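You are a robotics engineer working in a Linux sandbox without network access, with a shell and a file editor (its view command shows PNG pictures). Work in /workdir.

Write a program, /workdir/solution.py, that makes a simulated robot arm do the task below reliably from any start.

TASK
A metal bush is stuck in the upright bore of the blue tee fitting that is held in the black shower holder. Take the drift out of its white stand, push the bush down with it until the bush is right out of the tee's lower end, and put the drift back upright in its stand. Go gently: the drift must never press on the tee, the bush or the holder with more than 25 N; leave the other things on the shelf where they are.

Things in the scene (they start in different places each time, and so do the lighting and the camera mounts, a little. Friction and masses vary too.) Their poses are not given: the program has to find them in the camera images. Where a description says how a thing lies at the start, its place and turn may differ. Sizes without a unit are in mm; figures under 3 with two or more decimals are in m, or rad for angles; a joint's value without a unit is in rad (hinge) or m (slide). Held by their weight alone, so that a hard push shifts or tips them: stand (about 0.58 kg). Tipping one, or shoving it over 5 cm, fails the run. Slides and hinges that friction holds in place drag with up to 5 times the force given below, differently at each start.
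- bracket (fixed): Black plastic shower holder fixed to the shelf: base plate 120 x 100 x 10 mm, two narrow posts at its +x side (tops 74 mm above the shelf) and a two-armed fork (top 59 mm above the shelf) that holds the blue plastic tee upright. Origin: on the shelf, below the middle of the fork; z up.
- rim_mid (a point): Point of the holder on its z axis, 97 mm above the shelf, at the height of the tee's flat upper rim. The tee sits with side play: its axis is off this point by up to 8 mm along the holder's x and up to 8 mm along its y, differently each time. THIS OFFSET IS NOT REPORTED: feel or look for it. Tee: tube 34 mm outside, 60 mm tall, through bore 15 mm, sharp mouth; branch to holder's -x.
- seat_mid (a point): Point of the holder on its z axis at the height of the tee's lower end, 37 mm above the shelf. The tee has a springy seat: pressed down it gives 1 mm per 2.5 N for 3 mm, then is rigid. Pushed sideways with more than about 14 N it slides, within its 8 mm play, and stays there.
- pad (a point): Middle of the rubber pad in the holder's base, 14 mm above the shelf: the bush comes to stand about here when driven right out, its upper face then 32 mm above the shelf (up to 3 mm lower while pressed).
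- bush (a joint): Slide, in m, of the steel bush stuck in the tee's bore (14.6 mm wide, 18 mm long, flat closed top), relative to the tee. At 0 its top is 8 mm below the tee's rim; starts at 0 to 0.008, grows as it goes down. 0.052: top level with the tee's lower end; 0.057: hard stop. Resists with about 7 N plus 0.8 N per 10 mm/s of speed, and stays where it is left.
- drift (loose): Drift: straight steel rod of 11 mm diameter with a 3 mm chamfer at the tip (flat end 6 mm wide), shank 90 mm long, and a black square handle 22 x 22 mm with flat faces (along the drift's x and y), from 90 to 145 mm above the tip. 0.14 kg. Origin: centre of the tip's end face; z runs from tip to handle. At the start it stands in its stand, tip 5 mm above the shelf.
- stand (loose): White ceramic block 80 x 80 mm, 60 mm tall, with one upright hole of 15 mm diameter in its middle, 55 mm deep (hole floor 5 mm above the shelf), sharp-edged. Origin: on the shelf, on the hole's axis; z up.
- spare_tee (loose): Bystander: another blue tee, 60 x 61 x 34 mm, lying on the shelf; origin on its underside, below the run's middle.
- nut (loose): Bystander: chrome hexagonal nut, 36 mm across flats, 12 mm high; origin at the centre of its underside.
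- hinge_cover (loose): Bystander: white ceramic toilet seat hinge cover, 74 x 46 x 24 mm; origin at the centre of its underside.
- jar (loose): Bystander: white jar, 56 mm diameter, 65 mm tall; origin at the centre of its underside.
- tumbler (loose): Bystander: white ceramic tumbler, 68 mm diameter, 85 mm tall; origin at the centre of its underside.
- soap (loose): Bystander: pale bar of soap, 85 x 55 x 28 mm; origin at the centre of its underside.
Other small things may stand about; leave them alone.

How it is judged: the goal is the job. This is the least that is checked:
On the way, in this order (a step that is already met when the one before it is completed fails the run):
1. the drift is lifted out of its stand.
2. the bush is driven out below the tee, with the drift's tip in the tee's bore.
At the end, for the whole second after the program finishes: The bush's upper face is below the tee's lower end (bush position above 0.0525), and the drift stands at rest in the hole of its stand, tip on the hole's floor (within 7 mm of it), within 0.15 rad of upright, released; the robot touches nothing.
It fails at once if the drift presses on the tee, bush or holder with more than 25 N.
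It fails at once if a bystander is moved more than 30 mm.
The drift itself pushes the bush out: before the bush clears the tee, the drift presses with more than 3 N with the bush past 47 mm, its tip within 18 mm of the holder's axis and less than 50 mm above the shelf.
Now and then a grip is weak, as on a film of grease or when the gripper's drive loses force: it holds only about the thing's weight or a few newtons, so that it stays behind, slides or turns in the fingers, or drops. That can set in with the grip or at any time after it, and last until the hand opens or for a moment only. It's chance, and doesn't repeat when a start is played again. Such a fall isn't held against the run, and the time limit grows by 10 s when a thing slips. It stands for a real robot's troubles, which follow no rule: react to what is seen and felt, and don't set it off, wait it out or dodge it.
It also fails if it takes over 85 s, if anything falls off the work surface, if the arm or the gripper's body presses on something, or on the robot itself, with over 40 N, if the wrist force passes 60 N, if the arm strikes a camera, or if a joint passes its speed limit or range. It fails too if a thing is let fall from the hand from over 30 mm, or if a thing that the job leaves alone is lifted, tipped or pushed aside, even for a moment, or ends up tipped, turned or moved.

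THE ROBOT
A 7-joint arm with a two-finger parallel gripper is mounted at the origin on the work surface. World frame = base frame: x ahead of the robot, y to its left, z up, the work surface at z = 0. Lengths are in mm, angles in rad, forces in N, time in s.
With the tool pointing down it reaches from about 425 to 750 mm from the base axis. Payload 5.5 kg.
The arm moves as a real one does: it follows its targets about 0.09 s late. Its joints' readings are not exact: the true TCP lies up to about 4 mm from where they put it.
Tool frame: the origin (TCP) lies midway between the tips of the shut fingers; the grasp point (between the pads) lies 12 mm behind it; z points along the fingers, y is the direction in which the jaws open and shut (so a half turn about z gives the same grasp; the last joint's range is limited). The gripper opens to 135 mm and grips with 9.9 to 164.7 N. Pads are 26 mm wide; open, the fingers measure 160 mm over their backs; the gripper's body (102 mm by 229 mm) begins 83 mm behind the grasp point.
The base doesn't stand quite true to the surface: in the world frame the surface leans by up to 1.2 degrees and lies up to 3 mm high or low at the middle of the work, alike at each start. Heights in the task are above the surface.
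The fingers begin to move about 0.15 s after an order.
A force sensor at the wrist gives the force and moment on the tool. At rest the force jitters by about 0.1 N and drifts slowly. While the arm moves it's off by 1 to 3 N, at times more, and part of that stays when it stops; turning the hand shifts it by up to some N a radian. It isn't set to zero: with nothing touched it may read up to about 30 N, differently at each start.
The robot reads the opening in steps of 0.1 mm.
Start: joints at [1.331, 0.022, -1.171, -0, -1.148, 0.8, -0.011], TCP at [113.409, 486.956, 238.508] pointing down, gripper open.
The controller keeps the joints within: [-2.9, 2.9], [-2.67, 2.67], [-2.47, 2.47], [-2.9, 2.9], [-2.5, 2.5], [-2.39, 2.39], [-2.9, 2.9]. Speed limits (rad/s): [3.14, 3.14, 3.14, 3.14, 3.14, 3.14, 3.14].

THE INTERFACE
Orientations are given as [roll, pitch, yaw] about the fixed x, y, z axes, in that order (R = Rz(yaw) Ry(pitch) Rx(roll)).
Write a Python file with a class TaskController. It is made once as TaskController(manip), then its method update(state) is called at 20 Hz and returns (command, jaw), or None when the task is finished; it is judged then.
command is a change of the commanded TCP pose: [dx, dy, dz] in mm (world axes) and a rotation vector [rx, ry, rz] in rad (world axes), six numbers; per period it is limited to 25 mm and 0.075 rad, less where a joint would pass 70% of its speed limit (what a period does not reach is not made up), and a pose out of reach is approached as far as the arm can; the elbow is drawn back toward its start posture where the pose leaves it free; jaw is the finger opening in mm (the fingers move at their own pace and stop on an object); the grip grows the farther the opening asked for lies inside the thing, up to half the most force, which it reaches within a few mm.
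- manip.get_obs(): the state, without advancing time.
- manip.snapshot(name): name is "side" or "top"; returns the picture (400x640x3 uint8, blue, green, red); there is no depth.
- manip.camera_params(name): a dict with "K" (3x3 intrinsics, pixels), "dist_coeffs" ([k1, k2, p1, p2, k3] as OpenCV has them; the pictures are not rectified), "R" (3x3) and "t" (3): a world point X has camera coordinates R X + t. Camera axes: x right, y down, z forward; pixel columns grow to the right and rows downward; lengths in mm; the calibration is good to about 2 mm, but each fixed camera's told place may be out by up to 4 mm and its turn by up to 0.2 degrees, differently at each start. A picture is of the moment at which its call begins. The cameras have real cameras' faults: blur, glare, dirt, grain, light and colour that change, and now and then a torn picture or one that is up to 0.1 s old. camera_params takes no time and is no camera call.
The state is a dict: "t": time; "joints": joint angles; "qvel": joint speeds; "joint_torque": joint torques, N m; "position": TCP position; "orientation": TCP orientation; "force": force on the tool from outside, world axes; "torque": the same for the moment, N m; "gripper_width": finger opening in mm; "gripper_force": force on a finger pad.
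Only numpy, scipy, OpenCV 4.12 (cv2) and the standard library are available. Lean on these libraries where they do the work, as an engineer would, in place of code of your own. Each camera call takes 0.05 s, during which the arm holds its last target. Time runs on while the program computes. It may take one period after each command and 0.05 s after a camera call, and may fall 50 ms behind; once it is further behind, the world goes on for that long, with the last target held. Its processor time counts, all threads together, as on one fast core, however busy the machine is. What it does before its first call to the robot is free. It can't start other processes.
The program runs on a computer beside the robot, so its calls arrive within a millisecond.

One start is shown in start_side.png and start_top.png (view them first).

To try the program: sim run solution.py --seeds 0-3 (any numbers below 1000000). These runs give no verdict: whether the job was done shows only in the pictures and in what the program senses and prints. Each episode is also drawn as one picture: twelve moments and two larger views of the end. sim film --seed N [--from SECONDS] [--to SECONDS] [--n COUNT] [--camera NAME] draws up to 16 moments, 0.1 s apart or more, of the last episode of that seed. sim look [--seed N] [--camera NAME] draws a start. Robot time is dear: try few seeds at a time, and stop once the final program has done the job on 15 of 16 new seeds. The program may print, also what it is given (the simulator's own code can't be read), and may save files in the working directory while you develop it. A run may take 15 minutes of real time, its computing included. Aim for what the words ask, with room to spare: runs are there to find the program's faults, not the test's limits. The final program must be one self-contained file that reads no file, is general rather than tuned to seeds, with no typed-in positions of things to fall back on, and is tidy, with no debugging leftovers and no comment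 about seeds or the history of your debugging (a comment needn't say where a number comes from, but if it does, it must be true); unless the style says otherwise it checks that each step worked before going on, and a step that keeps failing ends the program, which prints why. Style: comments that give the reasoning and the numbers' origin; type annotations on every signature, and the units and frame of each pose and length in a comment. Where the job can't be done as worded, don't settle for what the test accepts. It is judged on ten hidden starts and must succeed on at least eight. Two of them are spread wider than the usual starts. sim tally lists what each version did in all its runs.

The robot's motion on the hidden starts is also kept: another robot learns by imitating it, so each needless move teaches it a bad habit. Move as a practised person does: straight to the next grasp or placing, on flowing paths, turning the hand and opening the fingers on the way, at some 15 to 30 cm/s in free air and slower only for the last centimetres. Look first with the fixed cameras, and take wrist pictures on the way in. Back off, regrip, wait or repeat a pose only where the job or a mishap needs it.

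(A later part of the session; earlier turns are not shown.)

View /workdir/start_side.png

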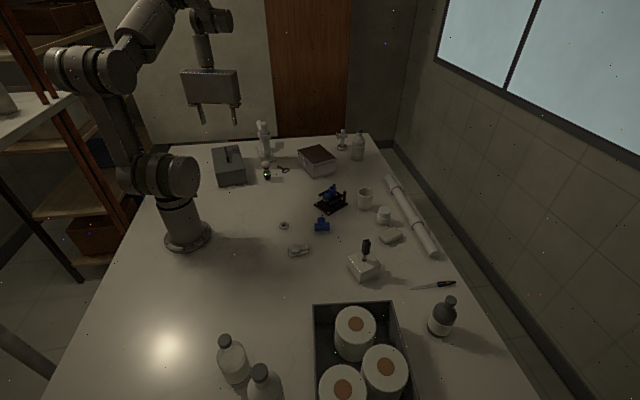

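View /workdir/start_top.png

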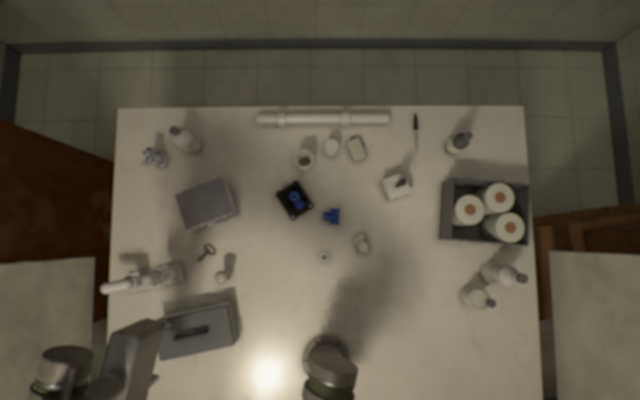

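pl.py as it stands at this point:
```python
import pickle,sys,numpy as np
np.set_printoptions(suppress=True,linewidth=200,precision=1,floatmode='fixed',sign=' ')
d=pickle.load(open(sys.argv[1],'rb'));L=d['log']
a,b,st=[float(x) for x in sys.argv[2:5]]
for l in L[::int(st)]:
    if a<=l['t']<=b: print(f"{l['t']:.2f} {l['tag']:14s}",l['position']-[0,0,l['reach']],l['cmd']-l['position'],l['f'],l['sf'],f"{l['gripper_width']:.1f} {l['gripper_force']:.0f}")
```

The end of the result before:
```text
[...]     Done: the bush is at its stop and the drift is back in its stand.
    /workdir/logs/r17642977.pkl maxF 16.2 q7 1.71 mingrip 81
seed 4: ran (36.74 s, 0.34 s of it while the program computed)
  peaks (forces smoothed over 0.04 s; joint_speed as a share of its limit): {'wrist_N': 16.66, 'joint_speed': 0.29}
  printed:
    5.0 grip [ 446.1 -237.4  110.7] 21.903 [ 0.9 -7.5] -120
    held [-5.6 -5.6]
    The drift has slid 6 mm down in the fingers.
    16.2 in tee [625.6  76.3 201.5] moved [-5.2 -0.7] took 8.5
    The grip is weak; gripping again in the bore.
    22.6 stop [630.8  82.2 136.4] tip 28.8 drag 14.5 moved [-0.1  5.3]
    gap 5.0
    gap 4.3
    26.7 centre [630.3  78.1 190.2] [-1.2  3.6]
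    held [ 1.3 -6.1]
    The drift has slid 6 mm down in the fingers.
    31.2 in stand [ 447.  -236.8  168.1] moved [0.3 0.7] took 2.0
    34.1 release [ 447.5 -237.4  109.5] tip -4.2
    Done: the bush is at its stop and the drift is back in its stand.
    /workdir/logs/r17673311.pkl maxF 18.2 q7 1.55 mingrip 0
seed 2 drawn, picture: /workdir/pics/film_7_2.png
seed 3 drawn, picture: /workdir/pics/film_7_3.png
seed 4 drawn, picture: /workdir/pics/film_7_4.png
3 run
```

```bash
cd /workdir; python3 pl.py logs/r17643408.pkl 4.2 15.6 2; echo;  python3 pl.py logs/r17673311.pkl 4.5 23 2
```

View /workdir/pics/film_7_4.png

```text
4.24 reach_/sweep   [ 584.0 -181.0   44.4] [  0.1   0.1 -25.8] [-0.1 -2.3 -6.9] [ 0.3 -0.2] 50.1 0
4.34 reach_/sweep   [ 583.8 -181.0   27.3] [  0.3   0.1 -18.4] [ 0.1 -1.8 -7.0] [ 0.2 -0.1] 50.1 0
4.44 reach_/sweep   [ 584.0 -181.1   14.6] [ 0.1  0.2 -9.3] [-0.2 -1.9 -7.7] [ 0.3 -0.2] 50.1 0
4.54 reach_/sweep   [ 584.0 -181.0    8.1] [ 0.1  0.1 -3.1] [-0.6 -2.2 -7.2] [ 0.2 -0.1] 50.1 0
4.64 reach_/settle/wait [ 584.1 -181.1    6.4] [ 0.1  0.2 -1.4] [-0.2 -1.9 -6.2] [ 0.3 -0.1] 50.1 0
4.74 grip           [ 584.2 -181.1    6.2] [-0.0  0.2 -1.2] [-0.3 -2.0 -6.4] [ 0.2 -0.1] 50.1 0
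4.84 grip           [ 584.2 -181.1    6.1] [-0.1  0.2 -1.1] [-0.1 -1.7 -6.4] [ 0.2 -0.2] 50.1 0
4.94 grip           [ 584.3 -181.1    6.0] [-0.2  0.2 -1.0] [-0.1 -1.9 -6.3] [ 0.2 -0.2] 39.5 0
5.04 grip           [ 584.5 -180.6    6.0] [-0.4 -0.3 -1.0] [-0.4 -1.8 -6.5] [ 0.3 -0.1] 28.8 0
5.14 transf/carry   [ 584.6 -180.3    6.0] [-0.5 -0.6 -0.9] [-0.6 -1.4 -5.7] [ 0.8  0.3] 21.6 82
5.24 transf/carry   [ 584.7 -180.3    6.0] [-0.5 -0.6  1.4] [ 0.4 -1.3 -6.3] [ 0.8  0.4] 21.6 82
5.34 transf/carry   [ 584.7 -180.3    6.0] [-0.6 -0.6  8.8] [ 0.3 -1.4 -5.9] [ 0.8  0.4] 21.6 82
5.44 transf/carry   [ 586.1 -180.8    8.7] [-2.0 -0.1 19.9] [-0.4 -1.6 -9.8] [ 0.4 -0.1] 21.6 82
5.54 transf/carry   [ 585.9 -180.7   20.4] [-1.7 -0.2 28.1] [-1.3 -1.8 -9.0] [ 0.3 -0.1] 21.6 82
5.64 transf/carry   [ 585.2 -180.5   38.3] [-1.1 -0.4 33.7] [-0.3 -1.0 -9.4] [ 0.2 -0.1] 21.6 82
5.74 transf/carry   [ 585.8 -180.7   61.4] [-1.7 -0.1 34.1] [ 0.6 -2.4 -8.3] [ 0.3 -0.1] 21.6 82
5.84 transf/carry   [ 586.4 -180.9   86.6] [-2.4  2.3 28.5] [-0.3 -1.8 -6.6] [ 0.3 -0.1] 21.6 82
5.94 transf/carry   [ 586.1 -180.8  108.0] [-2.4  9.6 20.7] [-0.5 -2.6 -7.3] [ 0.4 -0.1] 21.6 82
6.04 transf/carry   [ 585.1 -177.5  123.5] [-2.2 20.2 12.3] [-0.7 -2.9 -5.5] [ 0.3 -0.8] 21.6 82
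6.14 transf/carry   [ 583.5 -165.2  129.4] [-1.7 28.6  8.5] [-0.5 -3.5 -8.4] [ 0.4 -0.7] 21.6 82
6.24 transf/carry   [ 583.4 -145.8  135.6] [-2.8 34.9  2.4] [-0.0 -3.5 -6.7] [ 0.7 -0.6] 21.6 82
6.34 transf/carry   [ 579.8 -120.5  138.3] [-0.7 37.5 -0.3] [-1.2 -1.0 -8.0] [-0.0 -0.3] 21.6 82
6.44 transf/carry   [578.3 -93.1 138.5] [-0.6 38.0 -0.5] [ 0.5 -1.3 -7.9] [ 0.4 -0.2] 21.6 82
6.54 transf/carry   [577.0 -65.1 138.6] [-0.7 38.0 -0.6] [ 1.2 -2.4 -8.2] [ 0.3 -0.1] 21.6 82
6.64 transf/carry   [575.6 -37.1 138.6] [-0.8 38.0 -0.6] [-1.3 -2.6 -9.1] [ 0.3 -0.1] 21.6 82
6.74 transf/carry   [574.2  -9.2 138.6] [-0.8 38.0 -0.6] [ 1.1 -1.8 -8.5] [ 0.4 -0.1] 21.6 82
6.84 transf/carry   [ 572.8   18.7  138.6] [-0.8 36.9 -0.6] [ 0.9 -1.6 -7.5] [ 0.3 -0.1] 21.6 82
6.94 transf/carry   [ 571.2   45.9  138.7] [-0.3 32.2 -0.7] [ 0.8 -0.9 -7.3] [ 0.5  0.1] 21.6 82
7.04 transf/carry   [ 568.8   69.7  138.6] [ 1.3 24.5 -0.6] [-0.1 -0.1 -8.2] [ 0.3  0.3] 21.6 82
7.14 transf/carry   [ 566.2   87.8  138.7] [ 3.3 15.7 -0.7] [ 0.3 -0.8 -7.9] [-0.1  0.3] 21.6 82
7.24 transf/carry   [ 566.3   99.7  138.8] [ 3.1  7.3 -0.8] [-0.3 -1.2 -7.7] [ 0.2  0.3] 21.6 82
7.34 transf/carry   [ 567.6  105.6  138.9] [ 1.8  1.7 -0.9] [-0.9 -0.9 -8.3] [ 0.3  0.2] 21.6 82
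7.44 transf/carry/settle/wait [ 568.2  107.3  138.7] [ 1.2  0.1 -0.7] [-0.2 -1.9 -8.0] [ 0.3 -0.0] 21.6 82
7.59 enter/descen   [ 568.8  107.6  138.6] [ 1.1 -0.4 -2.0] [-0.1 -0.0  0.1] [-0.0 -0.0] 21.6 82
7.69 enter/descen   [ 569.1  107.6  138.4] [ 1.3 -0.6 -6.4] [-0.3 -0.1 -0.1] [ 0.0 -0.0] 21.6 82
7.79 enter/descen   [ 570.3  107.9  137.4] [  0.2  -0.9 -12.5] [-0.2  0.3  1.6] [ 0.1  0.0] 21.6 82
7.89 enter/descen   [ 571.5  108.1  129.7] [ -0.9  -1.1 -13.8] [-0.3 -0.9  0.8] [ 0.0 -0.0] 21.6 82
7.99 enter/descen   [ 571.1  108.0  118.3] [ -0.5  -1.1 -10.0] [-0.7  0.5  0.0] [ 0.0  0.0] 21.6 82
8.09 enter/descen   [ 570.5  107.9  108.3] [ 0.1 -1.0 -5.4] [-0.3  0.2 -0.0] [-0.1  0.0] 21.6 82
8.19 enter/descen   [ 570.3  107.9  102.8] [ 0.3 -1.0 -3.0] [ 0.5 -0.2 -0.5] [ 0.0 -0.0] 21.6 82
8.29 enter/descen   [ 570.4  107.9   99.9] [ 0.2 -1.0 -1.6] [-0.2  0.2 -0.5] [ 0.0 -0.0] 21.6 82
8.39 enter/descen   [ 570.4  107.9   98.6] [ 0.2 -1.0 -1.8] [ 0.3 -0.0 -0.3] [-0.0 -0.0] 21.6 82
8.49 enter/descen   [ 570.4  107.9   97.5] [ 0.2 -1.0 -2.2] [ 0.4 -0.3 -0.2] [-0.0 -0.0] 21.6 82
8.59 enter/descen   [ 570.4  107.9   96.2] [ 0.2 -1.0 -2.4] [ 0.3 -0.2 -0.5] [ 0.0 -0.0] 21.6 82
8.69 enter/descen   [ 570.4  107.9   94.7] [ 0.2 -1.0 -2.4] [-0.0 -0.3 -0.2] [-0.0 -0.0] 21.6 82
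8.79 enter/descen   [ 570.1  107.8   93.2] [ 0.3 -0.9 -2.5] [-0.7 -0.1  0.5] [-0.9  0.0] 21.6 82
8.89 enter/descen   [ 570.1  107.8   91.7] [ 0.2 -0.9 -2.4] [-0.9  0.1  0.2] [-0.9  0.1] 21.6 82
8.99 drive_/descen  [ 570.1  107.8   90.2] [-0.3 -0.9 -2.5] [-1.7  0.1  0.5] [-1.5  0.1] 21.6 82
9.09 drive_/descen  [ 570.1  107.8   88.8] [-0.7 -0.9 -2.5] [-1.5 -0.2  0.3] [-1.5  0.1] 21.6 82
9.19 drive_/descen  [ 570.0  107.8   87.4] [-1.1 -0.8 -2.6] [-1.0  0.1  0.1] [-1.4  0.2] 21.6 82
9.29 drive_/descen  [ 569.9  107.8   86.0] [-1.4 -0.7 -2.7] [-1.0  0.0  0.1] [-1.3  0.2] 21.6 82
9.39 drive_/descen  [ 569.8  107.8   84.5] [-1.6 -0.7 -2.7] [-0.7  0.1  0.4] [-1.0  0.2] 21.6 82
9.49 drive_/descen  [ 569.8  107.8   83.1] [-1.7 -0.6 -2.9] [-0.8  0.0  2.3] [-0.9  0.1] 21.6 82
9.59 drive_         [ 569.7  107.8   82.0] [-1.7 -0.6 -1.0] [-1.1 -0.1  4.4] [-1.0  0.1] 21.6 82
9.69 drive_         [ 569.8  107.8   82.1] [-1.8 -0.6 -1.6] [-1.2  0.1  4.7] [-1.4  0.1] 21.6 82
9.79 drive_         [ 569.4  107.7   82.0] [-1.5 -0.5 -1.9] [-0.0 -0.1  5.4] [ 0.5  0.1] 21.6 82
9.89 drive_         [ 569.4  107.7   81.3] [-1.4 -0.5 -1.8] [ 0.5  0.2  8.0] [ 0.6  0.0] 21.6 82
9.99 drive_         [ 569.4  107.7   81.2] [-1.5 -0.5 -2.1] [  0.1   0.2  11.7] [ 0.1 -0.0] 21.6 82
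10.09 drive_         [ 569.4  107.7   80.9] [-1.5 -0.5 -2.4] [ 0.1 -0.1 12.1] [-0.1 -0.0] 21.6 82
10.19 drive_         [ 569.4  107.7   80.5] [-1.5 -0.5 -2.4] [-0.1 -0.1 11.9] [-0.1  0.0] 21.6 82
10.29 drive_         [ 569.4  107.7   80.0] [-1.5 -0.6 -2.4] [ 0.0 -0.1 11.7] [-0.0 -0.0] 21.6 82
10.39 drive_         [ 569.4  107.7   79.5] [-1.5 -0.5 -2.4] [  0.0   0.2  12.1] [ 0.0 -0.0] 21.6 82
10.49 drive_         [ 569.4  107.7   79.0] [-1.5 -0.5 -2.5] [-0.1 -0.2 11.8] [ 0.1 -0.1] 21.6 82
10.59 drive_         [ 569.4  107.7   78.4] [-1.5 -0.5 -3.2] [ 0.1 -0.1 12.4] [ 0.1 -0.1] 21.6 82
10.69 drive_         [ 569.4  107.7   77.5] [-1.5 -0.5 -4.1] [  0.7   0.3  13.0] [ 0.2 -0.1] 21.6 82
10.79 drive_         [ 569.4  107.7   75.9] [-1.5 -0.5 -4.9] [ 0.4 -0.2 13.3] [ 0.5 -0.1] 21.6 82
10.89 drive_         [ 569.4  107.7   73.8] [-1.5 -0.5 -5.3] [ 0.8 -0.2 14.1] [ 0.9 -0.2] 21.6 82
10.99 drive_         [ 569.4  107.7   71.3] [-1.3 -0.5 -5.3] [ 1.8 -0.3 13.7] [ 1.5 -0.2] 21.6 82
11.09 drive_         [ 569.3  107.7   68.8] [-1.1 -0.6 -5.3] [ 1.6 -0.0 13.8] [ 2.1 -0.3] 21.6 82
11.19 drive_         [ 569.3  107.7   66.4] [-0.9 -0.6 -5.4] [ 2.3 -0.3 13.9] [ 2.5 -0.4] 21.6 82
11.29 drive_         [ 569.2  107.7   64.1] [-0.6 -0.6 -5.6] [  1.7   0.2  13.8] [ 2.2 -0.2] 21.6 82
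11.39 drive_         [ 569.2  107.7   61.9] [-0.2 -0.6 -5.9] [ 2.2 -0.4 13.4] [ 2.8 -0.2] 21.6 82
11.49 drive_         [ 569.0  107.6   59.7] [ 0.2 -0.6 -6.2] [ 2.3 -0.1 13.2] [ 2.7 -0.1] 21.6 82
11.59 drive_         [ 568.9  107.6   57.5] [ 0.6 -0.6 -6.5] [  2.4   0.2  13.1] [ 2.5  0.0] 21.6 82
11.69 drive_         [ 569.1  107.7   55.4] [ 0.6 -0.6 -6.9] [ 1.3 -0.1 13.4] [ 1.5  0.1] 21.6 82
11.79 drive_         [ 569.1  107.7   53.2] [ 0.6 -0.6 -7.2] [  1.2   0.2  13.9] [ 1.2  0.0] 21.6 82
11.89 drive_         [ 569.2  107.7   50.9] [ 0.6 -0.6 -7.3] [ 1.0 -0.2 13.5] [ 1.1 -0.0] 21.6 82
11.99 drive_         [ 569.2  107.7   48.5] [ 0.6 -0.6 -7.5] [ 0.8 -0.1 13.9] [ 1.0 -0.1] 21.6 82
12.09 drive_         [ 569.3  107.7   46.1] [ 0.5 -0.6 -7.6] [  0.8   0.1  13.6] [ 0.9 -0.2] 21.6 82
12.19 drive_         [ 569.3  107.7   43.7] [ 0.5 -0.7 -7.7] [ 1.0 -0.1 13.7] [ 0.9 -0.2] 21.6 82
12.29 drive_         [ 569.3  107.7   41.4] [ 0.5 -0.7 -7.6] [ 0.9 -0.3 13.3] [ 0.8 -0.3] 21.6 82
12.39 drive_         [ 569.4  107.7   39.1] [ 0.5 -0.7 -6.9] [ 0.8 -0.2 13.3] [ 0.9 -0.3] 21.6 82
12.49 drive_         [ 569.4  107.7   37.5] [ 0.5 -0.7 -6.1] [ 1.0 -0.7 12.5] [ 0.9 -0.4] 21.6 82
12.59 drive_         [ 569.4  107.7   36.4] [ 0.5 -0.7 -5.5] [ 0.7 -0.5 12.0] [ 0.9 -0.4] 21.6 82
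12.69 drive_         [ 569.4  107.7   35.9] [ 0.5 -0.7 -5.4] [ 0.8 -0.5 12.2] [ 0.9 -0.4] 21.6 82
12.79 drive_         [ 569.4  107.7   35.4] [ 0.5 -0.7 -5.5] [ 0.7 -0.3 12.0] [ 0.8 -0.4] 21.6 82
12.89 drive_         [ 569.4  107.7   35.0] [ 0.5 -0.7 -5.5] [  0.5   0.1  12.2] [ 0.8 -0.4] 21.6 82
12.99 drive_         [ 569.4  107.7   34.6] [ 0.5 -0.7 -5.6] [ 0.8 -0.5 12.2] [ 0.7 -0.4] 21.6 82
13.09 drive_         [ 569.4  107.7   34.2] [ 0.5 -0.7 -5.6] [ 0.6 -0.2 12.0] [ 0.7 -0.4] 21.6 82
13.19 drive_         [ 569.4  107.7   33.7] [ 0.5 -0.7 -5.7] [ 0.6 -0.6 11.8] [ 0.7 -0.4] 21.6 82
13.29 drive_         [ 569.4  107.7   33.3] [ 0.5 -0.7 -5.7] [ 0.7 -0.1 12.2] [ 0.7 -0.5] 21.6 82
13.39 drive_         [ 569.5  107.7   32.8] [ 0.5 -0.7 -5.8] [ 0.7 -0.2 12.1] [ 0.7 -0.4] 21.6 82
13.49 drive_         [ 569.5  107.7   32.4] [ 0.5 -0.7 -5.8] [ 0.6 -0.4 12.1] [ 0.7 -0.4] 21.6 82
13.59 drive_         [ 569.5  107.7   32.0] [ 0.5 -0.7 -5.8] [ 0.1 -0.7 11.9] [ 0.6 -0.4] 21.6 82
13.69 drive_         [ 569.5  107.7   31.5] [ 0.5 -0.7 -5.9] [ 0.6 -0.4 12.1] [ 0.6 -0.5] 21.6 82
13.79 drive_         [ 569.5  107.7   31.1] [ 0.5 -0.7 -5.9] [ 0.6 -0.7 11.8] [ 0.6 -0.5] 21.6 82
13.89 drive_         [ 569.5  107.7   30.7] [ 0.5 -0.7 -6.0] [ 0.5 -0.4 12.0] [ 0.6 -0.4] 21.6 82
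13.99 drive_         [ 569.5  107.7   30.2] [ 0.5 -0.7 -6.0] [ 0.6 -0.2 12.0] [ 0.5 -0.5] 21.6 82
14.09 drive_         [ 569.5  107.7   29.8] [ 0.5 -0.7 -6.0] [ 0.6 -0.5 12.1] [ 0.5 -0.4] 21.6 82
14.19 drive_         [ 569.5  107.7   29.4] [ 0.5 -0.7 -6.1] [ 0.5 -0.1 12.3] [ 0.5 -0.5] 21.6 82
14.29 drive_/sweep   [ 569.6  107.7   29.1] [ 0.4 -0.7  1.2] [-0.1 -0.4 16.5] [-0.2 -0.5] 21.6 82
14.39 drive_/sweep   [ 569.8  107.8   29.4] [ 0.2 -0.8  4.1] [-1.9 -0.5  5.8] [-1.9 -0.3] 21.6 82
14.49 drive_/sweep   [ 570.3  107.9   32.0] [-0.3 -0.9 11.0] [-0.5  0.4 -1.4] [-0.8  0.4] 21.6 82
14.59 drive_/sweep   [ 570.4  107.9   40.3] [-0.5 -0.9 16.9] [-2.9  0.8 -1.1] [-2.6  0.1] 21.6 82
14.69 drive_/sweep   [ 570.3  107.9   53.3] [-0.4 -0.9 17.7] [-1.7  0.4 -0.4] [-2.3  0.4] 21.6 82
14.79 drive_/sweep   [ 570.3  107.9   67.5] [-0.3 -0.9 11.9] [-3.1  0.4  0.3] [-2.7  0.5] 21.6 82
14.89 drive_/sweep   [ 570.2  107.9   77.9] [-0.3 -0.9  4.1] [-2.7  0.9  0.2] [-3.0  0.5] 21.6 82
14.99 drive_/wait    [ 570.2  107.9   82.1] [-0.3 -0.9 -0.1] [-2.9  0.3 -0.0] [-2.9  0.4] 21.6 82
15.09 drive_/wait    [ 570.2  107.9   82.5] [-0.3 -0.9 -0.5] [-2.6  0.6 -0.6] [-2.3  0.4] 21.6 82
15.19 drive_/wait    [ 570.2  107.9   82.4] [-0.2 -0.9 -0.4] [-1.9  0.4 -0.5] [-2.0  0.4] 21.6 82
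15.29 drive_         [ 570.1  107.9   82.4] [-0.5 -0.9 -0.4] [-1.8  0.3 -0.2] [-1.7  0.4] 21.6 82
15.39 drive_         [ 570.2  107.5   82.4] [-1.1 -0.5 -0.4] [-2.4  1.8 -0.1] [-2.5  2.0] 21.6 82
15.49 drive_         [ 569.9  107.3   82.4] [-1.4 -0.3 -0.4] [-1.4  1.0  0.3] [-1.3  1.0] 21.6 82
15.59 drive_         [ 569.6  107.3   82.3] [-1.7 -0.3 -0.3] [-0.1  0.1  0.2] [-0.1  0.0] 21.6 82

4.59 grip           [ 445.4 -237.6    6.2] [ 0.2  0.2 -1.2] [-5.3  0.3 -1.7] [-0.5 -0.1] 50.1 0
4.69 grip           [ 445.5 -237.6    6.0] [ 0.1  0.3 -1.0] [-5.3  0.2 -1.7] [-0.5 -0.1] 50.1 0
4.79 grip           [ 445.5 -237.6    5.9] [ 0.1  0.3 -0.9] [-5.5 -0.1 -1.3] [-0.5 -0.1] 39.5 0
4.89 grip           [ 445.4 -237.6    5.7] [ 0.2  0.3 -0.7] [-5.5  0.2 -1.6] [-0.5 -0.1] 28.8 0
4.99 transf/carry   [ 446.1 -237.4    5.7] [-0.5  0.0 -0.6] [-5.3 -0.5 -3.3] [-0.5 -0.3] 21.9 81
5.09 transf/carry   [ 446.2 -237.1    5.7] [-0.6 -0.2  1.7] [-6.2  0.0 -3.1] [-1.0 -0.6] 21.9 80
5.19 transf/carry   [ 446.2 -237.2    5.7] [-0.6 -0.2  9.1] [-5.8 -0.4 -2.9] [-1.1 -0.7] 21.9 80
5.29 transf/carry   [ 447.1 -237.6    8.4] [-1.5  0.3 20.2] [-5.7  0.2 -4.6] [-1.0 -0.2] 21.9 80
5.39 transf/carry   [ 446.9 -237.5   20.0] [-1.3  0.1 28.5] [-6.2 -0.1 -4.1] [-0.5 -0.1] 21.9 80
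5.49 transf/carry   [ 446.5 -237.3   37.7] [-0.9 -0.1 34.4] [-5.1 -0.1 -4.7] [-0.6 -0.0] 21.9 80
5.59 transf/carry   [ 446.9 -237.5   60.2] [-1.3  0.2 35.4] [-4.7  0.9 -3.4] [-0.5 -0.0] 21.9 80
5.69 transf/carry   [ 447.5 -237.9   85.3] [-0.8  2.5 29.9] [-4.7 -0.5 -2.3] [-0.5 -0.1] 21.9 80
5.79 transf/carry   [ 448.0 -238.1  108.3] [  2.3   9.1  20.4] [-6.2 -1.6 -0.5] [-0.8 -0.6] 21.9 80
5.89 transf/carry   [ 450.2 -234.5  124.5] [  7.1  17.7  11.4] [-6.5 -1.6 -2.2] [-0.8 -0.5] 21.9 80
5.99 transf/carry   [ 455.6 -224.1  133.9] [ 11.9  25.3   4.0] [-6.1 -1.8 -1.8] [-0.8 -0.5] 21.9 80
6.09 transf/carry   [ 464.0 -207.2  137.6] [ 16.3  30.8   0.4] [-5.6 -0.5 -2.5] [-0.6 -0.4] 21.9 80
6.19 transf/carry   [ 474.1 -185.5  137.8] [ 19.9  33.3   0.2] [-6.4  0.1 -2.7] [-0.6 -0.2] 21.9 80
6.29 transf/carry   [ 486.9 -161.6  137.6] [ 21.0  33.8   0.4] [-6.6 -0.1 -2.7] [-0.5 -0.1] 21.9 80
6.39 transf/carry   [ 501.0 -137.5  137.7] [ 20.8  34.0   0.3] [-4.8 -0.5 -3.0] [-0.5 -0.1] 21.9 80
6.49 transf/carry   [ 514.9 -113.2  137.7] [ 20.7  34.1   0.3] [-5.4  0.4 -3.1] [-0.5 -0.0] 21.9 80
6.59 transf/carry   [528.8 -89.0 137.7] [ 20.6  34.2   0.3] [-6.3  0.2 -3.7] [-0.5 -0.1] 21.9 80
6.69 transf/carry   [542.7 -64.8 137.7] [ 20.6  34.3   0.3] [-5.5 -0.3 -3.4] [-0.5 -0.1] 21.9 80
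6.79 transf/carry   [556.6 -40.6 137.8] [ 20.5  34.5   0.2] [-6.1  0.5 -4.4] [-0.4 -0.0] 21.9 80
6.89 transf/carry   [570.6 -16.4 137.8] [ 20.3  34.5   0.2] [-5.1  1.1 -2.5] [-0.5 -0.0] 21.9 80
6.99 transf/carry   [ 584.5    7.8  137.8] [ 19.2  32.8   0.2] [-3.7  0.4 -2.6] [-0.4  0.0] 21.9 80
7.09 transf/carry   [ 597.7   30.8  137.8] [ 16.2  27.8   0.2] [-5.3  0.3 -3.6] [-0.3  0.2] 21.9 80
7.19 transf/carry   [ 608.9   50.4  137.6] [ 12.0  20.5   0.4] [-4.9  0.4 -3.2] [-0.3  0.3] 21.9 80
7.29 transf/carry   [ 617.1   64.8  137.5] [  7.5  12.5   0.5] [-4.3  0.8 -2.8] [-0.3  0.4] 21.9 80
7.39 transf/carry   [ 622.4   73.8  137.8] [ 3.3  5.4  0.2] [-4.9  0.6 -3.1] [-0.3  0.3] 21.9 80
7.49 transf/carry   [ 624.7   77.9  138.1] [ 1.0  1.4 -0.1] [-5.3  0.5 -3.0] [-0.4  0.2] 21.9 80
7.59 transf/carry/settle/wait [ 625.3   79.0  138.3] [ 0.4  0.3 -0.3] [-5.8 -0.1 -3.0] [-0.5 -0.0] 21.9 80
7.74 enter/descen   [ 625.6   79.4  132.9] [ 2.2 -1.1 -1.9] [ 0.2 -0.2 -0.2] [ 0.0 -0.0] 21.9 80
7.84 enter/descen   [ 626.6   79.6  132.4] [ 3.1 -2.1 -6.0] [-0.0 -0.1  0.7] [-0.2 -0.0] 21.9 80
7.94 enter/descen   [ 628.4   79.8  129.9] [  2.1  -2.7 -10.6] [ 0.4  0.5 -0.5] [ 0.1 -0.0] 21.9 80
8.04 enter/descen   [ 628.6   79.8  125.6] [  2.1  -2.8 -14.7] [-0.3 -0.0  1.5] [-0.2 -0.0] 21.9 80
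8.14 enter/descen   [ 630.4   80.0  114.9] [  0.4  -3.1 -10.3] [ 0.4 -0.7  0.2] [ 0.1 -0.0] 21.9 80
8.24 enter/descen   [ 630.8   79.5  105.2] [ 0.0 -2.5 -4.6] [ 0.4 -0.1 -0.4] [ 0.0 -0.0] 21.9 80
8.34 enter/descen   [ 631.0   78.7   99.2] [-0.2 -1.8 -0.4] [-0.2  0.1 -1.0] [-0.0 -0.0] 21.9 80
8.44 enter/descen   [ 631.5   78.2   97.7] [-0.6 -1.3 -0.4] [ 0.0  0.3  0.1] [ 0.0 -0.0] 21.9 80
8.54 enter/descen   [ 631.8   77.9   97.3] [-1.0 -1.0 -1.5] [-0.2  0.1  0.2] [-0.0 -0.0] 21.9 80
8.64 enter/descen   [ 632.1   77.8   96.6] [-1.2 -0.8 -2.2] [ 0.4 -0.4  0.0] [-0.0 -0.0] 21.9 80
8.74 enter/descen   [ 631.5   77.6   95.2] [-0.7 -0.7 -2.4] [ 0.0 -0.1 -0.2] [-0.1 -0.0] 21.9 80
8.84 enter/descen   [ 631.3   77.6   93.9] [-0.5 -0.6 -2.6] [ 0.0 -0.0  1.9] [-0.0 -0.0] 21.9 80
8.94 enter          [ 631.3   77.6   92.8] [-0.5 -0.6 -0.1] [ 0.1  0.1  3.0] [-0.1 -0.0] 21.9 80
9.04 enter          [ 631.3   77.6   92.8] [-0.5 -0.6 -0.1] [-0.2 -0.1  4.3] [-0.0 -0.1] 21.9 80
9.14 enter          [ 631.3   77.6   92.8] [-0.5 -0.6 -0.1] [ 0.3 -0.4  3.9] [-0.0 -0.1] 21.9 80
9.24 enter/sweep    [ 631.3   77.6   92.8] [-0.5 -0.6  0.3] [ 0.2  0.0  3.9] [-0.0 -0.0] 21.9 80
9.34 enter/sweep    [ 631.3   77.6   92.8] [-0.5 -0.6  4.8] [ 0.1 -0.3  4.2] [ 0.0 -0.1] 21.9 80
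9.44 enter/sweep    [ 631.7   77.6   94.4] [-0.8 -0.3  5.6] [ 0.9  0.2 -0.4] [ 0.1 -0.0] 21.9 80
9.54 enter/sweep    [ 631.2   77.6   99.1] [ 0.9  3.8  0.9] [-0.2 -0.1  0.9] [-0.1 -0.0] 21.9 80
9.64 enter/sweep    [ 631.3   77.9  102.6] [ 1.2  4.8 -2.6] [ 0.8 -0.5  1.6] [ 0.1 -0.2] 21.9 80
9.74 enter/settle/wait [ 631.1   79.8  102.7] [ 1.4  2.9 -2.7] [ 0.1 -0.2  0.4] [-0.0  0.0] 21.9 80
9.84 enter/settle/until [ 631.7   81.0  101.9] [ 0.8  1.8 -1.9] [ 0.2 -0.1  0.2] [ 0.0  0.0] 21.9 80
9.94 enter/settle/until [ 632.1   81.8  101.3] [ 0.4  0.9 -1.3] [ 0.2 -0.0  0.2] [-0.0 -0.0] 21.9 80
10.04 enter/descen   [ 632.3   82.5  100.9] [ 0.2  0.3 -2.4] [-0.3  0.0 -0.5] [ 0.0  0.0] 21.9 80
10.14 enter/descen   [ 632.4   82.9  100.8] [ 0.1 -0.2 -3.8] [ 0.3  0.2 -0.2] [-0.0  0.0] 21.9 80
10.24 enter/descen   [ 632.4   83.2  100.8] [ 0.1 -0.4 -5.3] [ 0.0  0.4 -0.3] [ 0.0  0.0] 21.9 80
10.34 enter/descen   [ 631.5   83.2   99.3] [ 1.0 -0.4 -5.3] [-0.2 -0.2 -0.3] [-0.1  0.0] 21.9 80
10.44 enter/descen   [ 631.8   83.2   96.4] [ 0.7 -0.5 -3.9] [ 0.1  0.2 -0.3] [ 0.1  0.0] 21.9 80
10.54 enter/descen   [ 632.1   83.3   93.8] [ 0.4 -0.6 -2.8] [-0.3 -0.0  2.1] [-0.2 -0.0] 21.9 80
10.64 enter          [ 632.3   83.3   91.8] [ 0.1 -0.6  0.5] [-0.5 -0.1  5.1] [-0.7 -0.1] 21.9 80
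10.74 enter          [ 632.3   83.3   91.7] [-0.2 -0.6  0.9] [-0.8 -0.1  5.9] [-0.9 -0.1] 21.9 80
10.84 enter          [ 632.3   83.3   91.7] [-0.4 -0.7  1.2] [-0.7 -0.2  5.9] [-0.9 -0.1] 21.9 80
10.94 enter/sweep    [ 632.3   83.3   91.7] [-0.5 -0.7  1.7] [-0.7  0.0  5.9] [-0.9 -0.1] 21.9 80
11.04 enter/sweep    [ 632.3   83.3   91.7] [-0.5 -0.7  6.1] [-1.1  0.0  5.9] [-0.9 -0.1] 21.9 80
11.14 enter/sweep    [ 632.5   83.3   92.0] [-0.8 -1.0  8.0] [-1.8 -0.1  3.5] [-1.9 -0.1] 21.9 80
11.24 enter/sweep    [ 633.1   83.4   95.3] [-2.4 -5.6  4.7] [-0.3  0.1  0.5] [ 0.0  0.0] 21.9 80
11.34 enter/sweep    [ 632.5   82.7   97.6] [ -3.1 -10.7   2.4] [-0.6  1.5 -1.0] [-0.1  0.5] 21.9 80
11.44 enter/sweep    [ 632.2   77.8  101.4] [-3.0 -6.6 -1.4] [-0.1 -0.0  0.2] [-0.1 -0.2] 21.9 80
11.54 enter/settle/wait [ 631.4   74.4  103.2] [-2.2 -3.2 -3.2] [ 0.3  0.1  0.1] [ 0.1 -0.1] 21.9 80
11.64 enter/settle/until [ 630.6   73.2  102.5] [-1.4 -2.0 -2.5] [ 0.4 -0.1 -0.7] [-0.0 -0.0] 21.9 80
11.74 enter/settle/until [ 629.9   72.6  101.6] [-0.7 -1.4 -1.6] [ 0.1  0.3 -0.2] [-0.0 -0.0] 21.9 80
11.84 enter/descen   [ 629.5   72.2  101.1] [-0.3 -1.0 -1.8] [ 0.0 -0.1  0.0] [ 0.0 -0.0] 21.9 80
11.94 enter/descen   [ 629.0   71.9  100.3] [ 0.2 -0.7 -2.6] [ 0.3 -0.3  0.7] [ 0.1  0.0] 21.9 80
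12.04 enter/descen   [ 627.6   71.4   98.6] [ 1.6 -0.2 -2.3] [-0.3 -0.4 -0.7] [-0.1  0.0] 21.9 80
12.14 enter/descen   [ 627.4   70.9   97.4] [ 1.8  0.3 -2.7] [-0.0 -0.3  0.0] [ 0.0  0.0] 21.9 80
12.24 enter/descen   [ 628.4   71.0   96.0] [ 0.8  0.2 -2.7] [ 0.2  0.5 -0.1] [ 0.1  0.0] 21.9 80
12.34 enter/descen   [ 628.8   71.0   94.5] [ 0.4  0.2 -2.7] [-0.2  0.1  1.5] [-0.3 -0.0] 21.9 80
12.44 enter          [ 629.1   71.0   93.2] [-0.1  0.1 -0.5] [-1.2 -0.1  4.2] [-1.0 -0.1] 21.9 80
12.54 enter          [ 628.9   71.0   92.7] [-0.0  0.1  0.1] [-0.3 -0.4  4.9] [-0.2 -0.1] 21.9 80
12.64 enter          [ 628.9   71.0   92.9] [-0.0  0.1  0.1] [-0.4 -0.0  4.7] [-0.1 -0.1] 21.9 80
12.74 enter          [ 628.9   71.0   92.9] [ 0.0  0.1  0.2] [ 0.0 -0.2  4.7] [ 0.1 -0.1] 21.9 80
12.84 enter/sweep    [ 628.9   71.0   92.8] [ 0.0  0.1  2.3] [ 0.0 -0.2  4.8] [ 0.2 -0.1] 21.9 80
12.94 enter/sweep    [ 629.0   71.0   93.0] [-0.1  0.1  6.6] [-1.1 -0.4  2.2] [-0.7 -0.1] 21.9 80
13.04 enter/sweep    [ 630.5   71.2   97.3] [-0.2  1.3  2.7] [ 0.6 -0.1  0.5] [ 0.1  0.0] 21.9 80
13.14 enter/sweep    [ 630.0   71.1  101.8] [ 4.9  5.6 -1.8] [-0.5  0.1  0.8] [-0.2  0.0] 21.9 80
13.24 enter/sweep    [ 631.9   72.1  103.0] [ 4.7  6.3 -3.0] [-0.7 -0.0  0.1] [-0.2 -0.1] 21.9 80
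13.34 enter/settle/wait [ 635.8   74.9  102.1] [ 0.9  3.5 -2.1] [-0.2  0.7  0.3] [ 0.3  0.2] 21.9 80
13.44 enter/settle/until [ 636.4   76.3  101.3] [ 0.2  2.1 -1.3] [ 0.1  0.2  0.1] [-0.0  0.0] 21.9 80
13.54 enter/settle/until [ 636.5   77.1  101.0] [ 0.2  1.3 -1.0] [ 0.0  0.1 -0.3] [ 0.0  0.0] 21.9 80
13.64 enter/descen   [ 636.7   77.6  100.8] [ 0.0  0.8 -2.3] [-0.0  0.2  0.0] [ 0.0  0.0] 21.9 80
13.74 enter/descen   [ 636.8   78.0  100.8] [-0.1  0.4 -3.8] [ 0.1 -0.1 -0.1] [-0.0  0.0] 21.9 80
13.84 enter/descen   [ 636.8   78.2  100.8] [-0.1  0.2 -5.3] [ 0.3 -0.3  0.0] [ 0.0  0.0] 21.9 80
13.94 enter/descen   [ 635.7   78.2   99.1] [ 1.0  0.2 -5.1] [-0.7 -0.5  0.3] [-0.3 -0.0] 21.9 80
14.04 enter/descen   [ 636.1   78.3   96.2] [ 0.6  0.2 -3.7] [ 0.4  0.6  0.3] [ 0.1  0.0] 21.9 80
14.14 enter          [ 636.4   78.3   93.6] [ 0.3  0.1 -0.5] [ 0.0  0.2  3.8] [-0.4 -0.1] 21.9 80
14.24 enter          [ 636.5   78.3   92.6] [-0.0  0.1  0.7] [-0.8 -0.3  6.2] [-1.0 -0.1] 21.9 80
14.34 enter          [ 636.5   78.3   92.6] [-0.3  0.1  1.0] [-0.8 -0.3  5.5] [-0.9 -0.1] 21.9 80
14.44 enter          [ 636.5   78.3   92.6] [-0.5  0.0  1.2] [-0.6 -0.2  5.6] [-0.9 -0.1] 21.9 80
14.54 enter/sweep    [ 636.5   78.3   92.6] [-0.5  0.0  3.4] [-1.0 -0.1  5.7] [-0.9 -0.1] 21.9 80
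14.64 enter/sweep    [ 636.5   78.3   92.6] [-0.8 -0.1  7.3] [-0.8  0.0  5.6] [-0.9 -0.1] 21.9 80
14.74 enter/sweep    [ 637.2   78.4   93.8] [-6.0 -1.3  6.2] [-0.6 -0.5  2.0] [-0.6 -0.1] 21.9 80
14.84 enter/sweep    [ 636.5   78.3   99.2] [-10.7  -2.6   0.8] [ 2.2 -0.0  1.3] [ 0.6  0.1] 21.9 80
14.94 enter/sweep    [ 627.5   77.3  102.2] [-2.5 -1.8 -2.2] [-2.7 -0.4  0.1] [-0.9 -0.1] 21.9 80
15.04 enter/settle/wait [ 625.0   77.0  102.1] [ 0.1 -1.5 -2.1] [-0.2 -0.4  0.2] [-0.1 -0.0] 21.9 80
15.14 enter/settle/until [ 625.2   77.0  101.5] [-0.1 -1.5 -1.5] [ 0.3 -0.1 -0.3] [ 0.0 -0.0] 21.9 80
15.24 enter/settle/until [ 625.0   77.0  101.0] [ 0.0 -1.5 -1.0] [ 0.0 -0.3 -0.1] [-0.0 -0.0] 21.9 80
15.34 enter/settle/until [ 624.9   77.5  100.8] [ 0.1 -2.0 -0.8] [ 0.4 -0.4  0.2] [-0.0 -0.0] 21.9 80
15.44 enter/settle/until [ 624.9   77.5  100.7] [ 0.1 -2.0 -0.7] [ 0.0 -0.1  0.3] [-0.0 -0.0] 21.9 80
15.54 enter/descen   [ 625.0   76.9  100.6] [ 0.0 -1.4 -2.1] [-0.1 -0.6  0.3] [ 0.0 -0.1] 21.9 80
15.64 enter/descen   [ 625.1   76.5   99.4] [-0.0 -1.0 -2.4] [ 0.1 -0.2  0.2] [ 0.0 -0.1] 21.9 80
15.74 enter/descen   [ 625.0   76.3   97.5] [ 0.0 -0.8 -2.0] [ 0.4 -0.4 -1.2] [ 0.2 -0.1] 21.9 80
15.84 enter/descen   [ 625.1   76.2   96.5] [-0.0 -0.7 -2.5] [-0.6 -0.2  0.0] [-0.0 -0.1] 21.9 80
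15.94 enter/descen   [ 625.1   76.2   95.1] [-0.1 -0.7 -2.6] [-0.0 -0.5 -0.1] [ 0.0 -0.1] 21.9 80
16.04 enter/descen   [ 625.2   76.2   93.6] [-0.1 -0.7 -2.6] [-0.1  0.1  0.5] [ 0.2  0.5] 21.9 80
16.14 enter/descen   [ 625.4   76.2   92.3] [-0.3 -0.4 -2.8] [ 0.0  1.1  1.9] [ 0.4  1.5] 21.9 80
16.24 drive_         [ 625.6   76.3   90.9] [-0.4  0.1 -1.2] [-0.0  2.3  3.7] [ 0.5  2.6] 21.9 81
16.34 drive_         [ 625.8   76.3   90.4] [-0.5  0.4 -1.2] [ 0.1  2.5  4.3] [ 0.5  3.1] 21.9 81
16.44 drive_         [ 625.7   76.3   90.3] [-0.4  0.7 -1.7] [ 0.1  2.5  4.0] [ 0.5  3.1] 21.9 81
16.54 drive_         [ 625.8   76.3   90.3] [-0.4  1.1 -2.2] [ 0.2  2.5  3.9] [ 0.5  3.1] 21.9 81
16.64 drive_         [ 625.7   76.3   90.0] [-0.2  1.4 -2.3] [ 0.4  2.1  4.5] [ 0.6  3.2] 21.9 81
16.74 drive_         [ 626.0   76.5   89.2] [-0.3  1.7 -2.0] [ 1.2  3.6 -0.8] [ 1.3  4.1] 21.8 81
16.84 drive_         [ 625.9   77.4   88.9] [-0.1  1.1 -2.2] [ 0.9  1.6  0.1] [ 1.4  1.9] 21.8 81
16.94 drive_         [ 625.8   78.1   88.7] [ 0.1  0.4 -2.5] [ 0.8  0.4  0.2] [ 1.0  0.6] 21.8 81
17.04 drive_         [ 625.7   78.6   88.4] [ 0.2 -0.0 -2.7] [ 0.3  0.2  0.2] [ 0.5  0.3] 21.8 81
17.14 drive_         [ 625.6   78.9   87.8] [ 0.2 -0.3 -2.6] [-0.1 -0.1 -0.0] [ 0.1  0.0] 21.8 81
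17.24 drive_         [ 625.7   79.0   87.3] [ 0.1 -0.5 -2.8] [ 0.2 -0.4 -0.0] [-0.0 -0.1] 21.8 81
17.34 drive_         [ 625.8   79.2   86.7] [ 0.0 -0.6 -3.4] [-0.1 -0.2 -0.0] [ 0.0 -0.1] 21.8 81
17.44 drive_         [ 625.9   79.2   85.5] [-0.1 -0.7 -4.1] [ 0.0 -0.2 -0.1] [ 0.0 -0.1] 21.8 81
17.54 drive_/regrip/wait [ 626.0   79.3   86.6] [-0.1 -0.7  1.0] [-0.2 -0.1  0.9] [ 0.0 -0.1] 21.8 81
17.64 drive_/regrip/wait [ 626.0   79.3   85.4] [-0.2 -0.7  2.2] [ 0.2 -0.6  3.1] [ 0.2 -0.2] 21.8 81
17.74 drive_/regrip/wait [ 625.9   79.3   84.8] [-0.1 -0.7  2.8] [ 0.6 -0.4  1.3] [ 0.1 -0.1] 25.9 0
17.84 drive_/regrip/wait [ 626.5   79.3   85.2] [-0.6 -0.8  2.4] [-0.4 -0.5  1.4] [-0.0 -0.1] 25.2 0
17.94 drive_         [ 627.1   79.4   86.3] [-1.2 -0.8  0.9] [ 0.5  0.0 -0.2] [ 0.3 -0.0] 21.6 81
18.04 drive_         [ 626.5   79.3   86.8] [-0.7 -0.8 -0.8] [ 0.2 -0.4  0.0] [ 0.3  0.0] 21.6 81
18.14 drive_         [ 626.5   79.3   86.8] [-0.7 -0.8 -2.7] [ 0.1 -0.3 -0.3] [ 0.3  0.0] 21.6 81
18.24 drive_         [ 626.5   79.3   86.8] [-0.7 -0.8 -5.1] [ 0.2 -0.3 -0.2] [ 0.4  0.0] 21.6 81
18.34 drive_         [ 625.9   79.3   85.7] [ 0.1 -0.7 -6.5] [ 2.4 -0.5  0.9] [ 3.3  0.2] 21.6 81
18.44 drive_         [ 626.3   79.3   82.6] [-0.1 -0.7 -5.9] [ 1.2 -0.5 13.7] [ 1.2 -0.1] 21.6 81
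18.54 drive_         [ 626.4   79.3   80.2] [-0.2 -0.8 -5.9] [  1.1   0.1  14.7] [ 1.3  0.0] 21.6 81
18.64 drive_         [ 626.6   79.3   77.6] [-0.2 -0.8 -5.8] [  1.6   0.1  14.6] [ 1.6  0.3] 21.6 81
18.74 drive_         [ 626.7   79.4   75.0] [-0.2 -0.7 -5.8] [  1.9   0.6  14.5] [ 1.9  0.7] 21.6 81
18.84 drive_         [ 626.8   79.4   72.5] [-0.1 -0.7 -5.8] [  1.9   1.0  14.5] [ 2.0  1.1] 21.6 81
18.94 drive_         [ 627.0   79.4   70.1] [-0.1 -0.5 -5.9] [  2.1   1.0  15.0] [ 2.2  1.5] 21.6 81
19.04 drive_         [ 627.1   79.4   67.8] [ 0.1 -0.4 -6.1] [  2.1   1.7  15.1] [ 2.3  1.9] 21.6 81
19.14 drive_         [ 627.2   79.6   65.6] [ 0.2 -0.3 -6.4] [  2.7   1.7  14.9] [ 2.5  1.8] 21.6 81
19.24 drive_         [ 627.4   80.0   63.4] [ 0.3 -0.6 -6.7] [  2.5   1.3  14.6] [ 2.6  1.3] 21.6 81
19.34 drive_         [ 627.5   80.2   61.3] [ 0.5 -0.6 -7.1] [  2.8   1.3  15.0] [ 2.7  1.2] 21.6 81
19.44 drive_         [ 627.6   80.3   59.2] [ 0.7 -0.6 -7.5] [  2.1   1.5  14.8] [ 2.7  1.5] 21.6 81
19.54 drive_         [ 627.7   80.5   57.1] [ 0.9 -0.6 -7.9] [  2.6   1.8  14.8] [ 2.7  1.5] 21.6 81
19.64 drive_         [ 627.8   80.7   55.1] [ 1.1 -0.6 -8.4] [  3.0   1.7  14.6] [ 2.7  1.6] 21.6 81
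19.74 drive_         [ 627.9   80.8   52.6] [ 1.3 -0.6 -8.4] [  3.0   1.6  15.2] [ 3.1  1.7] 21.6 81
19.84 drive_         [ 628.2   81.0   50.0] [ 1.4 -0.5 -8.2] [  3.1   1.9  15.5] [ 2.9  1.9] 21.6 81
19.94 drive_         [ 628.4   81.2   47.4] [ 1.5 -0.5 -8.2] [  3.0   2.1  15.5] [ 2.6  1.8] 21.6 81
20.04 drive_         [ 628.7   81.4   44.9] [ 1.5 -0.6 -8.2] [  3.2   1.8  15.7] [ 2.3  1.6] 21.6 81
20.14 drive_         [ 629.0   81.6   42.4] [ 1.4 -0.6 -8.1] [  2.9   2.3  16.4] [ 2.2  1.4] 21.6 81
20.24 drive_         [ 629.2   81.8   40.0] [ 1.4 -0.6 -7.4] [  2.7   1.8  16.0] [ 2.2  1.2] 21.6 81
20.34 drive_         [ 629.5   81.9   38.1] [ 1.4 -0.6 -6.5] [  2.6   1.3  16.0] [ 2.3  0.9] 21.6 81
20.44 drive_         [ 629.6   82.0   36.7] [ 1.4 -0.6 -5.6] [  3.0   1.6  15.3] [ 2.2  0.8] 21.6 81
20.54 drive_         [ 629.8   82.0   36.0] [ 1.5 -0.6 -5.2] [  2.6   1.0  14.8] [ 2.1  0.6] 21.6 81
20.64 drive_         [ 629.8   82.1   35.6] [ 1.6 -0.6 -5.1] [  2.6   1.2  14.8] [ 2.0  0.5] 21.6 81
20.74 drive_         [ 629.9   82.1   35.1] [ 1.7 -0.6 -5.0] [  2.2   0.9  14.5] [ 1.8  0.4] 21.6 81
20.84 drive_         [ 630.0   82.1   34.8] [ 1.7 -0.6 -5.0] [  2.3   0.9  14.5] [ 1.7  0.4] 21.6 81
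20.94 drive_         [ 630.1   82.1   34.4] [ 1.7 -0.6 -5.0] [  1.9   0.6  14.2] [ 1.5  0.3] 21.6 81
21.04 drive_         [ 630.2   82.2   34.1] [ 1.7 -0.6 -5.1] [  1.5   0.8  14.4] [ 1.3  0.2] 21.6 81
21.14 drive_         [ 630.3   82.2   33.9] [ 1.7 -0.6 -5.2] [  1.2   0.6  14.3] [ 0.8  0.2] 21.6 81
21.24 drive_         [ 630.3   82.2   33.5] [ 1.7 -0.6 -5.1] [  1.6   0.7  14.6] [ 1.3  0.1] 21.6 81
21.34 drive_         [ 630.3   82.2   33.1] [ 1.8 -0.6 -5.1] [  1.7   0.9  14.3] [ 1.2  0.3] 21.6 81
21.44 drive_         [ 630.4   82.2   32.9] [ 1.8 -0.6 -5.3] [  1.5   0.7  14.5] [ 1.0  0.3] 21.6 81
21.54 drive_         [ 630.4   82.2   32.7] [ 1.8 -0.6 -5.4] [  1.4   0.8  14.2] [ 1.0  0.3] 21.6 81
21.64 drive_         [ 630.4   82.2   32.5] [ 1.7 -0.6 -5.5] [  1.2   0.8  14.2] [ 0.8  0.3] 21.6 81
21.74 drive_         [ 630.5   82.2   32.2] [ 1.7 -0.6 -5.6] [  1.1   1.2  14.7] [ 0.7  0.4] 21.6 81
21.84 drive_         [ 630.5   82.2   31.9] [ 1.7 -0.6 -5.6] [  1.0   1.3  14.9] [ 0.6  0.5] 21.6 81
21.94 drive_         [ 630.5   82.2   31.6] [ 1.7 -0.6 -5.7] [  1.1   1.1  15.2] [ 0.6  0.5] 21.6 81
22.04 drive_         [ 630.6   82.2   31.0] [ 1.6 -0.6 -5.4] [  1.2   1.5  14.8] [ 0.3  0.5] 21.6 81
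22.14 drive_         [ 630.6   82.2   30.4] [ 1.6 -0.6 -5.1] [  1.8   1.6  14.8] [ 0.9  0.7] 21.6 81
22.24 drive_         [ 630.6   82.2   29.9] [ 1.7 -0.5 -5.0] [  1.9   1.9  14.5] [ 1.1  0.9] 21.6 81
22.34 drive_         [ 630.7   82.2   29.5] [ 1.7 -0.5 -5.0] [  2.0   1.7  14.5] [ 1.1  0.9] 21.6 81
22.44 drive_         [ 630.7   82.2   29.2] [ 1.7 -0.4 -5.0] [  1.7   2.1  14.5] [ 1.1  1.1] 21.6 81
22.54 drive_         [ 630.7   82.3   28.8] [ 1.8 -0.4 -5.0] [  1.6   2.1  16.6] [ 0.8  1.0] 21.6 81
22.64 drive_/sweep   [ 630.8   82.3   28.8] [ 1.7 -0.4  2.1] [  1.0   2.0  18.0] [ 0.5  1.0] 21.6 81
22.74 drive_/sweep   [ 631.2   82.3   29.5] [ 1.3 -0.4  7.6] [-1.8  1.9  4.6] [-2.5  1.2] 21.6 81
22.84 drive_/sweep   [ 631.0   82.3   33.0] [ 1.5 -0.4 16.5] [ 0.3  1.5 -3.6] [ 0.2  0.8] 21.6 81
22.94 drive_/sweep   [ 631.1   82.3   43.4] [ 1.4 -0.4 20.9] [-0.9 -2.1 -2.3] [-1.3 -1.4] 21.6 81
```

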